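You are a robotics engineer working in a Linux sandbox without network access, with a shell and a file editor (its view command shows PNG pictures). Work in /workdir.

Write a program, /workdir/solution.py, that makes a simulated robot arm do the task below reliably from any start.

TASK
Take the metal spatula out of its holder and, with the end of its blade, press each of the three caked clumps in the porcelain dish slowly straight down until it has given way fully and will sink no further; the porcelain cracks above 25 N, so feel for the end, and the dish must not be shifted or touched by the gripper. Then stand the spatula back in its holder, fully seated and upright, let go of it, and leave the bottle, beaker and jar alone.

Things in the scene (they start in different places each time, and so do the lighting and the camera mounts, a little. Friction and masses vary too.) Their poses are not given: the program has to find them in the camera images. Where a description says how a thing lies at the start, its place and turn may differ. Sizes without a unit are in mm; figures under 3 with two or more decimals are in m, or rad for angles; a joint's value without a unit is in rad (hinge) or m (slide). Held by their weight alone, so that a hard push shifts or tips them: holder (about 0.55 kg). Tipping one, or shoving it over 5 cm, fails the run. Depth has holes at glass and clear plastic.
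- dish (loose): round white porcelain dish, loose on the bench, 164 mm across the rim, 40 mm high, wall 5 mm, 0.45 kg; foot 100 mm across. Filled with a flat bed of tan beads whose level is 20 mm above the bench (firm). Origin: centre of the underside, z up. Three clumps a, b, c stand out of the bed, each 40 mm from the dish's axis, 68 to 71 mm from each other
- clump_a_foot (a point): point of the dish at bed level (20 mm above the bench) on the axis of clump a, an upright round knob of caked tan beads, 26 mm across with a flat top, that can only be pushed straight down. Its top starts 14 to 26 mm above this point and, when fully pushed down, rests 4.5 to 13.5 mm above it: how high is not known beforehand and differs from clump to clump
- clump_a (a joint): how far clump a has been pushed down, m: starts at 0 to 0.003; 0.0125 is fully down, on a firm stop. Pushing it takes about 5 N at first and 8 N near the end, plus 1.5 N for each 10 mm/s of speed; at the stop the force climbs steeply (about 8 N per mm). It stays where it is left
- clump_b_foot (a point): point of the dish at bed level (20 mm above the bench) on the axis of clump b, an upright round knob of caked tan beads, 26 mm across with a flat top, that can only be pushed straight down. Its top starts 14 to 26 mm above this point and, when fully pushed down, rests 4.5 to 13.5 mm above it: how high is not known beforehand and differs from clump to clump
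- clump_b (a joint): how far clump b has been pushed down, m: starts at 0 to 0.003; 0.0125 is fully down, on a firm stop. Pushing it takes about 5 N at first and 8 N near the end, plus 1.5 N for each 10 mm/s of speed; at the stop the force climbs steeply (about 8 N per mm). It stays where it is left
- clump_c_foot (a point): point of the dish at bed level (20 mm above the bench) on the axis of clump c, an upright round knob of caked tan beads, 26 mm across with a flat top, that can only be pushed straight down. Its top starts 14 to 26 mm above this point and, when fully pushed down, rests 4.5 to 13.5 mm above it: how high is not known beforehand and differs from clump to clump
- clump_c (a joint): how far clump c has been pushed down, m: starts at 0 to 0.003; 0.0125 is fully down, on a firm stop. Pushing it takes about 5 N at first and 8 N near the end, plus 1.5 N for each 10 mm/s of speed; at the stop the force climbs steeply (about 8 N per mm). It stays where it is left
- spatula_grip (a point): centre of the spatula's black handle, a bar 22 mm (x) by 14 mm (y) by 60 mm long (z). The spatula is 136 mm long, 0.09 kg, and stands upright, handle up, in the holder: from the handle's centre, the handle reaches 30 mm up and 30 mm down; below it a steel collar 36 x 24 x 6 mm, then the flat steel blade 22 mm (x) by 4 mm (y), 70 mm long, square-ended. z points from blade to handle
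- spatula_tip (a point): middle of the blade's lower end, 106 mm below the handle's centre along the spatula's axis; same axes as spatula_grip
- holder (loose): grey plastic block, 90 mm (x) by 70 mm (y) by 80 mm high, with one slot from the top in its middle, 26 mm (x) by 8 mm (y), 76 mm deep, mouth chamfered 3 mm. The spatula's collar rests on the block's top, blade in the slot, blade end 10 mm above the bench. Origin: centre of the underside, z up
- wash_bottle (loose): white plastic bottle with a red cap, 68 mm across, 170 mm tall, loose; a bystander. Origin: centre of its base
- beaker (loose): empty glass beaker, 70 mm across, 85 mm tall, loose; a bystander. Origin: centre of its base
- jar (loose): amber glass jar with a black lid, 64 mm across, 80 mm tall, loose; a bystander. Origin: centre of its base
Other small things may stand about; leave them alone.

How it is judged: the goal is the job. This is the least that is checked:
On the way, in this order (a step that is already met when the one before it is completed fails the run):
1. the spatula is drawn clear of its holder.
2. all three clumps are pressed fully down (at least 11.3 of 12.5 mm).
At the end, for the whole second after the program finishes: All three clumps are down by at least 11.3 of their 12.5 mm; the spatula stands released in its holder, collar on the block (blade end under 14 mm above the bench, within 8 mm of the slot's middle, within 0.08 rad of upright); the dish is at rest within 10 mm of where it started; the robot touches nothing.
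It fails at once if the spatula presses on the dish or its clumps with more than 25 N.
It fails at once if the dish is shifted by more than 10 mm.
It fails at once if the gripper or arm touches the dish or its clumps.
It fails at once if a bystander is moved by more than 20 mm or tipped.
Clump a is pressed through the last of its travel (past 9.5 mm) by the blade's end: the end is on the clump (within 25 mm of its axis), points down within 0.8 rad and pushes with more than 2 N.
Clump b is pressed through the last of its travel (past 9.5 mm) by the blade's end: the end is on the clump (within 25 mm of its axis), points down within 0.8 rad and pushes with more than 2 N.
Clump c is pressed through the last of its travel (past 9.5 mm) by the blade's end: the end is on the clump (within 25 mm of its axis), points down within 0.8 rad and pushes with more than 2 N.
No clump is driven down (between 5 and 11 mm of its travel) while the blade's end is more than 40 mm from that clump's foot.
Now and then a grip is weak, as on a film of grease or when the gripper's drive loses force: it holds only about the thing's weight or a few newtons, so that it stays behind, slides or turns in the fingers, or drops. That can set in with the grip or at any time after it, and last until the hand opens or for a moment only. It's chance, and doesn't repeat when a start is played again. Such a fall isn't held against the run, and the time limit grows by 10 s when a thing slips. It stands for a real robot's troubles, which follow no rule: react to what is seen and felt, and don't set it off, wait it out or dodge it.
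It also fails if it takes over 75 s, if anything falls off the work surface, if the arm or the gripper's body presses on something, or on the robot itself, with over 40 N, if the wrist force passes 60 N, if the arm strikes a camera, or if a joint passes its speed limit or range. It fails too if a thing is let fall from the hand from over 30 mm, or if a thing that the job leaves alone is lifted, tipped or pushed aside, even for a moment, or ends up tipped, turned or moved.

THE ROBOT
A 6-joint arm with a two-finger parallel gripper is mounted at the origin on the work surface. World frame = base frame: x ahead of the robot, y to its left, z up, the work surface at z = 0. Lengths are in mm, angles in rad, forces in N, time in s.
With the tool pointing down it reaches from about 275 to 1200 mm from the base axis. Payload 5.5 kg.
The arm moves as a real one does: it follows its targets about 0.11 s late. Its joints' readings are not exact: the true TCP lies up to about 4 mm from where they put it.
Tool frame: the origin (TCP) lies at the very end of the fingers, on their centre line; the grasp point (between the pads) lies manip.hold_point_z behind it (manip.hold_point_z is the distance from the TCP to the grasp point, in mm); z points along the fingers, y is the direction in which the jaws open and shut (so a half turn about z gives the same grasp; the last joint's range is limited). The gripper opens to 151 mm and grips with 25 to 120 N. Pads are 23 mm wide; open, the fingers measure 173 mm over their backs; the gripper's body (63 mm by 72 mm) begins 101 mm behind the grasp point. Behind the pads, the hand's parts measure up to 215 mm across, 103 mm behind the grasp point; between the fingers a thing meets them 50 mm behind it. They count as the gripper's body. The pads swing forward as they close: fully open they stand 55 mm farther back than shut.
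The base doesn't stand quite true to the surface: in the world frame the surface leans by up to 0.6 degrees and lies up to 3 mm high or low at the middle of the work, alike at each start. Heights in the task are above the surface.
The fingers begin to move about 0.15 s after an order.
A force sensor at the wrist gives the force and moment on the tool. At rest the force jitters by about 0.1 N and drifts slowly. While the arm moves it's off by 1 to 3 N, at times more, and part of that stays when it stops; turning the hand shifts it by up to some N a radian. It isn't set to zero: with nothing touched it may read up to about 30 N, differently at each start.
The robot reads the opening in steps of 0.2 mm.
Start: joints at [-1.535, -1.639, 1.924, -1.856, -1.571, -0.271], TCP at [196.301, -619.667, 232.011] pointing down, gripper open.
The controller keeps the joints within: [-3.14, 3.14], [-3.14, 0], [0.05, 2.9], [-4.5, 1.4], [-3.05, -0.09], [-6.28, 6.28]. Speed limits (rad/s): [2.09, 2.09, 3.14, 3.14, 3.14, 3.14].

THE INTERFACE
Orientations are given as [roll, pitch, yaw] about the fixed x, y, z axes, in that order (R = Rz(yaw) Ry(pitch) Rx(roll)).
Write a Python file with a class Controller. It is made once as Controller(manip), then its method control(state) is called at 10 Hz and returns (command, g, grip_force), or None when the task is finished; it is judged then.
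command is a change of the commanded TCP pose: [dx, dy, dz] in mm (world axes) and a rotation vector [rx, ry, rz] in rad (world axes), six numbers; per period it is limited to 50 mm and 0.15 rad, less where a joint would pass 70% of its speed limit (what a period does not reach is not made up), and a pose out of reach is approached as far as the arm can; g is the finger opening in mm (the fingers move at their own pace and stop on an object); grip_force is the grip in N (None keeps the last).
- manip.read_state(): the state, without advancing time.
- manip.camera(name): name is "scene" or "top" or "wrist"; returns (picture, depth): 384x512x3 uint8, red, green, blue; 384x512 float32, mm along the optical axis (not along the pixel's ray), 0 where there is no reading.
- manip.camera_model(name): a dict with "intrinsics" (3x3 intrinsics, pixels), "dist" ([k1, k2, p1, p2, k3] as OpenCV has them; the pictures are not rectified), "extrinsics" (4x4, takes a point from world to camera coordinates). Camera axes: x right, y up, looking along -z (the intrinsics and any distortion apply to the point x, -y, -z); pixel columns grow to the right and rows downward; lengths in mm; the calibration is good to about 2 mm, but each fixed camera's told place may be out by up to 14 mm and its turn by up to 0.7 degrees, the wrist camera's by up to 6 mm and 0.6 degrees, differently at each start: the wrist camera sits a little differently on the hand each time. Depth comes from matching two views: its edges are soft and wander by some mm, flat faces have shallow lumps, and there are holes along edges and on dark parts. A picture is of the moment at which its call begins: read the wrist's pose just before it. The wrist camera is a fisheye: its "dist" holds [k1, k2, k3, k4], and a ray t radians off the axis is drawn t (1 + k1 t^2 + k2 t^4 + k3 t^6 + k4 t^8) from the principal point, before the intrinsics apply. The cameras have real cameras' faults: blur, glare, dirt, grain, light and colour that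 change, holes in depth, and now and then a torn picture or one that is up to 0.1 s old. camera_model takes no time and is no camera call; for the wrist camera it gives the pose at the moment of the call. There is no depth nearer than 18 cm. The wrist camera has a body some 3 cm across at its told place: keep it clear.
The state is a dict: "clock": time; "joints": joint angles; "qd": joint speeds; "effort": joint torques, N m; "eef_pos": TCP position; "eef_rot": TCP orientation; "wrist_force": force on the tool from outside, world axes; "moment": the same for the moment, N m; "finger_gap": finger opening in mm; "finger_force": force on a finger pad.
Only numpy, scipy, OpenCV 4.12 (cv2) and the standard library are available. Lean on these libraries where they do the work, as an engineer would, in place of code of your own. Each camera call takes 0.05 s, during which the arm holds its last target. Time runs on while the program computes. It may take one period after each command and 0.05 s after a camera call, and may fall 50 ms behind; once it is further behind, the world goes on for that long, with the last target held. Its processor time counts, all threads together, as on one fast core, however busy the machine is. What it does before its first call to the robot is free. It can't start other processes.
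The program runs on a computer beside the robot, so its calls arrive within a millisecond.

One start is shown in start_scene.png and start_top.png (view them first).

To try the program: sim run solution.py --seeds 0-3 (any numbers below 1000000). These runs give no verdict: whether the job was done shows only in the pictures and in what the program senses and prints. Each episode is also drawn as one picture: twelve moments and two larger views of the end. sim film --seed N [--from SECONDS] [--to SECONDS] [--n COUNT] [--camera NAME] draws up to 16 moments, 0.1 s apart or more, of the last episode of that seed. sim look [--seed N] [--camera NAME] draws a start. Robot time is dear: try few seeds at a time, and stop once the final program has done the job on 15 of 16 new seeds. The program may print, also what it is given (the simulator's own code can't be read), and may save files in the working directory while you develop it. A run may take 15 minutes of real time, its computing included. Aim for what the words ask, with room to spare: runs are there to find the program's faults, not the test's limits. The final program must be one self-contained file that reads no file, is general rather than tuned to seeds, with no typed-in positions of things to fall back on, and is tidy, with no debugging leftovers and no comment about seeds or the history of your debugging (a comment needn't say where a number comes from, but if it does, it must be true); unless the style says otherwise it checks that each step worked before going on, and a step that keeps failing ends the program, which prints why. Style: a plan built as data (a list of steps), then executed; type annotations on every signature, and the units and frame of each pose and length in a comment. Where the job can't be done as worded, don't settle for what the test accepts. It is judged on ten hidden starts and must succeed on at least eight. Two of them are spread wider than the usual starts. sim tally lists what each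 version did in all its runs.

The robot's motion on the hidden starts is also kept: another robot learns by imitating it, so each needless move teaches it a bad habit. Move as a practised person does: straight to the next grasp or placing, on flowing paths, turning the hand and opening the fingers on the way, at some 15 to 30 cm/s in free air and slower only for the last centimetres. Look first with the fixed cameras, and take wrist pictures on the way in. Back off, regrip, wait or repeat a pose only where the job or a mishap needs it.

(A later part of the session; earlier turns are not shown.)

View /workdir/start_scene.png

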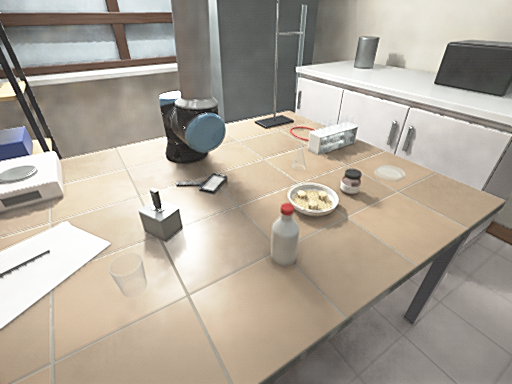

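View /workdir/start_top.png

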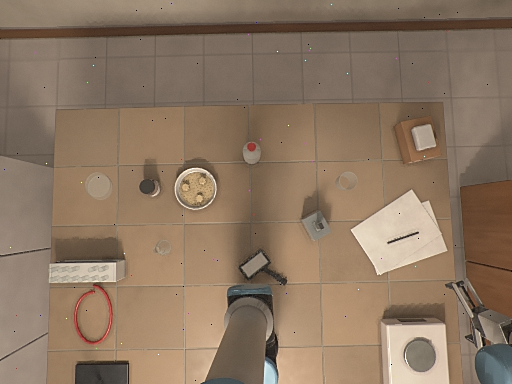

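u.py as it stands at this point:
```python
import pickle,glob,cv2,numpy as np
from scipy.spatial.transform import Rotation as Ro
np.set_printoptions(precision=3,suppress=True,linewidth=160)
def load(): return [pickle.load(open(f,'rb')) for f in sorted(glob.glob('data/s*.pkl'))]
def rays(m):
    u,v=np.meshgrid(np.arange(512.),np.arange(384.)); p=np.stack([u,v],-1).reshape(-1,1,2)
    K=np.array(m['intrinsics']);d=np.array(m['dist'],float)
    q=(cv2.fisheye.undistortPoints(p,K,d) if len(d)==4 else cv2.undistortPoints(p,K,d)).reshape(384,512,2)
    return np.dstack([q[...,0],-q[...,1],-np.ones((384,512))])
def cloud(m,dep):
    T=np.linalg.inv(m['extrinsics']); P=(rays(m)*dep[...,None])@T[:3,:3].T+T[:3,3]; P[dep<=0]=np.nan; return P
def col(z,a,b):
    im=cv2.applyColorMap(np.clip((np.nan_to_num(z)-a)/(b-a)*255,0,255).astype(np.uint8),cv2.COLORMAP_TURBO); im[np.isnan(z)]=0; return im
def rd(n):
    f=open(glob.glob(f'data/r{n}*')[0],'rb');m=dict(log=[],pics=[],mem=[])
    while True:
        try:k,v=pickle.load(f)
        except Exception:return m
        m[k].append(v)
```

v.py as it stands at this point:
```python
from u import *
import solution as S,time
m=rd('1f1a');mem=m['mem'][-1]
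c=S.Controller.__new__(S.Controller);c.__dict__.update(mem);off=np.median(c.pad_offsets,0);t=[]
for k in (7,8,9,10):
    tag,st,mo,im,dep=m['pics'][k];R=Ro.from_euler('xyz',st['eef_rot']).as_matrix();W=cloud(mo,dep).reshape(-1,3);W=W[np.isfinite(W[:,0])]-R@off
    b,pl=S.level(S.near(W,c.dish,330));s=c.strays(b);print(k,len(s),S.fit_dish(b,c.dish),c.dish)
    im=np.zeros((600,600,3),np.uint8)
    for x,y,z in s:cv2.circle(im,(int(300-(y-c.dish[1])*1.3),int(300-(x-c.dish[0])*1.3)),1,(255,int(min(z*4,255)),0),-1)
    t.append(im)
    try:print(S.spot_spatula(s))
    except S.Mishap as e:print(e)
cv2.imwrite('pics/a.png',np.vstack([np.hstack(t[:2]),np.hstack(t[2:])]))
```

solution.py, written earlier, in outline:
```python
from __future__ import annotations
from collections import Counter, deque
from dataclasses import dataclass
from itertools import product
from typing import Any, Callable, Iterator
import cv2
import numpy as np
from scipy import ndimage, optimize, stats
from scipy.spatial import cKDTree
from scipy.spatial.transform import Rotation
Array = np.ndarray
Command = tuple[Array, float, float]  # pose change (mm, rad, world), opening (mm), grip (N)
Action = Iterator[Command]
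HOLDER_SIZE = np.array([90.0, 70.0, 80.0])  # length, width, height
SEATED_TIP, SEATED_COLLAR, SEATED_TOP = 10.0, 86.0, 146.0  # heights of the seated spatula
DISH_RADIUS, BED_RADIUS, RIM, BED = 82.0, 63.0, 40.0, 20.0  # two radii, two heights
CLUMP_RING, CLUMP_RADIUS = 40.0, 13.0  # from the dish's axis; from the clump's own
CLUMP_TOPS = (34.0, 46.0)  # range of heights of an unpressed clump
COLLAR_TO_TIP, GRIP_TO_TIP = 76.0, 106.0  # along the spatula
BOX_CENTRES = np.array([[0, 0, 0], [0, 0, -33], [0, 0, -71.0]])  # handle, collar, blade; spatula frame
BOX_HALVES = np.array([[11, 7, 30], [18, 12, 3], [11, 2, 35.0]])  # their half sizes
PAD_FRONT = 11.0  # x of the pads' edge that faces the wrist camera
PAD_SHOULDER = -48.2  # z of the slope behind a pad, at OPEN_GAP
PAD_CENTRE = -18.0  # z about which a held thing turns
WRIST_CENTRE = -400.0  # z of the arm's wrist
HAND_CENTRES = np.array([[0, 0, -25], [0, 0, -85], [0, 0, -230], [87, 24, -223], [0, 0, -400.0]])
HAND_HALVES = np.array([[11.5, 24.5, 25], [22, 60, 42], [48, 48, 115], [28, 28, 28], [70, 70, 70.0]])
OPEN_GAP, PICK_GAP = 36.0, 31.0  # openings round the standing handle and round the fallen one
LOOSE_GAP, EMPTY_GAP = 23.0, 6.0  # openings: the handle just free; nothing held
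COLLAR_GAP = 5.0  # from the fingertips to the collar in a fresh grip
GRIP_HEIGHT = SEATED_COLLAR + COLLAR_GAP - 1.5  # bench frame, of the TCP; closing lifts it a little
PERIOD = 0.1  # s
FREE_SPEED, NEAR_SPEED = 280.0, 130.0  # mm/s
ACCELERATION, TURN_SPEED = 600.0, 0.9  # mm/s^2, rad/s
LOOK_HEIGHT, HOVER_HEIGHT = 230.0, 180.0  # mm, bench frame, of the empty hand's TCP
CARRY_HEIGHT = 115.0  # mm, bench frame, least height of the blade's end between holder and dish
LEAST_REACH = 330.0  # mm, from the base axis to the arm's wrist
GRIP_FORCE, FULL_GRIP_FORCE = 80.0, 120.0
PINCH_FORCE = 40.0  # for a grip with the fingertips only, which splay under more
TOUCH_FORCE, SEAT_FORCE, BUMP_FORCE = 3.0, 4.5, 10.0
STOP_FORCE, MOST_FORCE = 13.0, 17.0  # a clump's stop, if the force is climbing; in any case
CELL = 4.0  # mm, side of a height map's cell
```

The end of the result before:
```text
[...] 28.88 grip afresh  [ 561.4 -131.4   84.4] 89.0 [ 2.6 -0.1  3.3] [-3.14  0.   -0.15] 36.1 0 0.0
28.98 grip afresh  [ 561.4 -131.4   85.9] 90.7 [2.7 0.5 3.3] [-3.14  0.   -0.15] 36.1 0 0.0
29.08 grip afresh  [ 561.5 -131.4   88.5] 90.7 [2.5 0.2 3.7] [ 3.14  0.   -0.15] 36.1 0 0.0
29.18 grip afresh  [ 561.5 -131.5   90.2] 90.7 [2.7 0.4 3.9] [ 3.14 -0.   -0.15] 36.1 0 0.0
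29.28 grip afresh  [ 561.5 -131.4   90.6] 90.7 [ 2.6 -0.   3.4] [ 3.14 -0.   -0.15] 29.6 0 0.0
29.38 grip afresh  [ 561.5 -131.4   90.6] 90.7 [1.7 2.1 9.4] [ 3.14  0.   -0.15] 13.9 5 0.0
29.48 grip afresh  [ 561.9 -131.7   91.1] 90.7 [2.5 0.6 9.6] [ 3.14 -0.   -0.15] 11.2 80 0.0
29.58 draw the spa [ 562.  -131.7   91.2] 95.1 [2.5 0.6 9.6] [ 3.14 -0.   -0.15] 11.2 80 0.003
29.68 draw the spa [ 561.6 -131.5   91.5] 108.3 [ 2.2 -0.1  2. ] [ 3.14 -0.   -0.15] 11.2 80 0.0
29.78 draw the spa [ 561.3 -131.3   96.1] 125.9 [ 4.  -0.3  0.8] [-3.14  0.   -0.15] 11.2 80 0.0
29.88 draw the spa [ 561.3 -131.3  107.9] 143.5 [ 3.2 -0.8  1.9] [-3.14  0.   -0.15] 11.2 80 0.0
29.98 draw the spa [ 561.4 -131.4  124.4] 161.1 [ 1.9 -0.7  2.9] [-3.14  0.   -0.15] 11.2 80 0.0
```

```bash
cd /workdir; cat > v.py <<'E'
from u import *
import solution as S,time
t=[]
for n,tip,turn,flat in(('0ce2',[87.55,0,83.77],.785,1),('597b',[74.88,0,71],.785,1),('afd8',[74.86,0,77.08],.785,0)):
  m=rd(n);off=np.median(m['mem'][-1]['pad_offsets'],0)
  b=np.array([np.sin(turn),0,np.cos(turn)]);z=-b;y=np.array([0,1.,0])
  ax=np.c_[y,np.cross(z,y),z] if flat else np.c_[np.cross(y,z),y,z];g=S.Placement(np.array(tip)-106*b,ax)
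  for tag,st,mo,im,dep in m['pics']:
    if not('turn' in tag or 'line' in tag):continue
    R=Ro.from_euler('xyz',st['eef_rot']).as_matrix();W=cloud(mo,dep).reshape(-1,3);W=W[np.isfinite(W[:,0])];P=(W-st['eef_pos'])@R-off
    held=P[g.distance(P)<9];held=held[S.box_distance(held,S.HAND_CENTRES[:2],S.HAND_HALVES[:2])>3]
    for a in(0,4,7):
        f,e=S.fit_spatula(held,S.Placement(g.centre+[0,0,a],g.axes));print(n,len(held),a,f.as_hold(),round(e,2))
    im=np.zeros((500,600,3),np.uint8)
    for x,y_,z_ in held:cv2.circle(im,(int(80+x*5),int(40+z_*5)),1,(255,255,0),-1)
    for c,h in zip(S.BOX_CENTRES,S.BOX_HALVES):
        q=np.array([c+h*s for s in ([1,1,1],[-1,-1,1],[-1,-1,-1],[1,1,-1])])@f.axes.T+f.centre;cv2.polylines(im,[(q[:,[0,2]]*5+[80,40]).astype(np.int32)],True,(0,0,255))
    t.append(im)
t.append(im*0)
cv2.imwrite('pics/a.png',np.vstack([np.hstack(t[:3]),np.hstack(t[3:6])]))
E
python3 v.py
```

View /workdir/pics/a.png

```text
0ce2 1209 0 Hold(tip=array([90.224, -2.292, 84.234]), turn=0.8098001454366575) 0.94
0ce2 1209 4 Hold(tip=array([86.495, -0.128, 87.743]), turn=0.7583126490230581) 0.6
0ce2 1209 7 Hold(tip=array([86.495, -0.128, 87.743]), turn=0.7583143813504751) 0.6
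0ce2 1081 0 Hold(tip=array([90.23 ,  1.74 , 84.354]), turn=0.8060577726283144) 0.81
0ce2 1081 4 Hold(tip=array([86.343,  0.189, 87.791]), turn=0.7561255435107478) 0.55
0ce2 1081 7 Hold(tip=array([86.343,  0.189, 87.791]), turn=0.7561270062414468) 0.55
0ce2 1150 0 Hold(tip=array([89.704, -1.897, 84.479]), turn=0.8038014052358857) 0.73
0ce2 1150 4 Hold(tip=array([86.234, -1.708, 87.726]), turn=0.7560816762217031) 0.52
0ce2 1150 7 Hold(tip=array([86.234, -1.708, 87.726]), turn=0.7560829802128637) 0.52
597b 1112 0 Hold(tip=array([76.108, -1.77 , 71.383]), turn=0.793859140284553) 0.56
597b 1112 4 Hold(tip=array([76.108, -1.77 , 71.383]), turn=0.7938628308913247) 0.56
597b 1112 7 Hold(tip=array([76.108, -1.77 , 71.383]), turn=0.7938654019483957) 0.56
afd8 478 0 Hold(tip=array([76.133, -1.163, 76.667]), turn=0.8088230558740719) 0.49
afd8 478 4 Hold(tip=array([76.134, -1.163, 76.667]), turn=0.808827766412485) 0.49
afd8 478 7 Hold(tip=array([76.134, -1.163, 76.667]), turn=0.8088311438282431) 0.49
Traceback (most recent call last):
  File "/workdir/v.py", line 20, in <module>
    cv2.imwrite('pics/a.png',np.vstack([np.hstack(t[:3]),np.hstack(t[3:6])]))
                                                         ~~~~~~~~~^^^^^^^^
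ValueError: all the input array dimensions except for the concatenation axis must match exactly, but along dimension 0, the array at index 0 has size 500 and the array at index 2 has size 384
```

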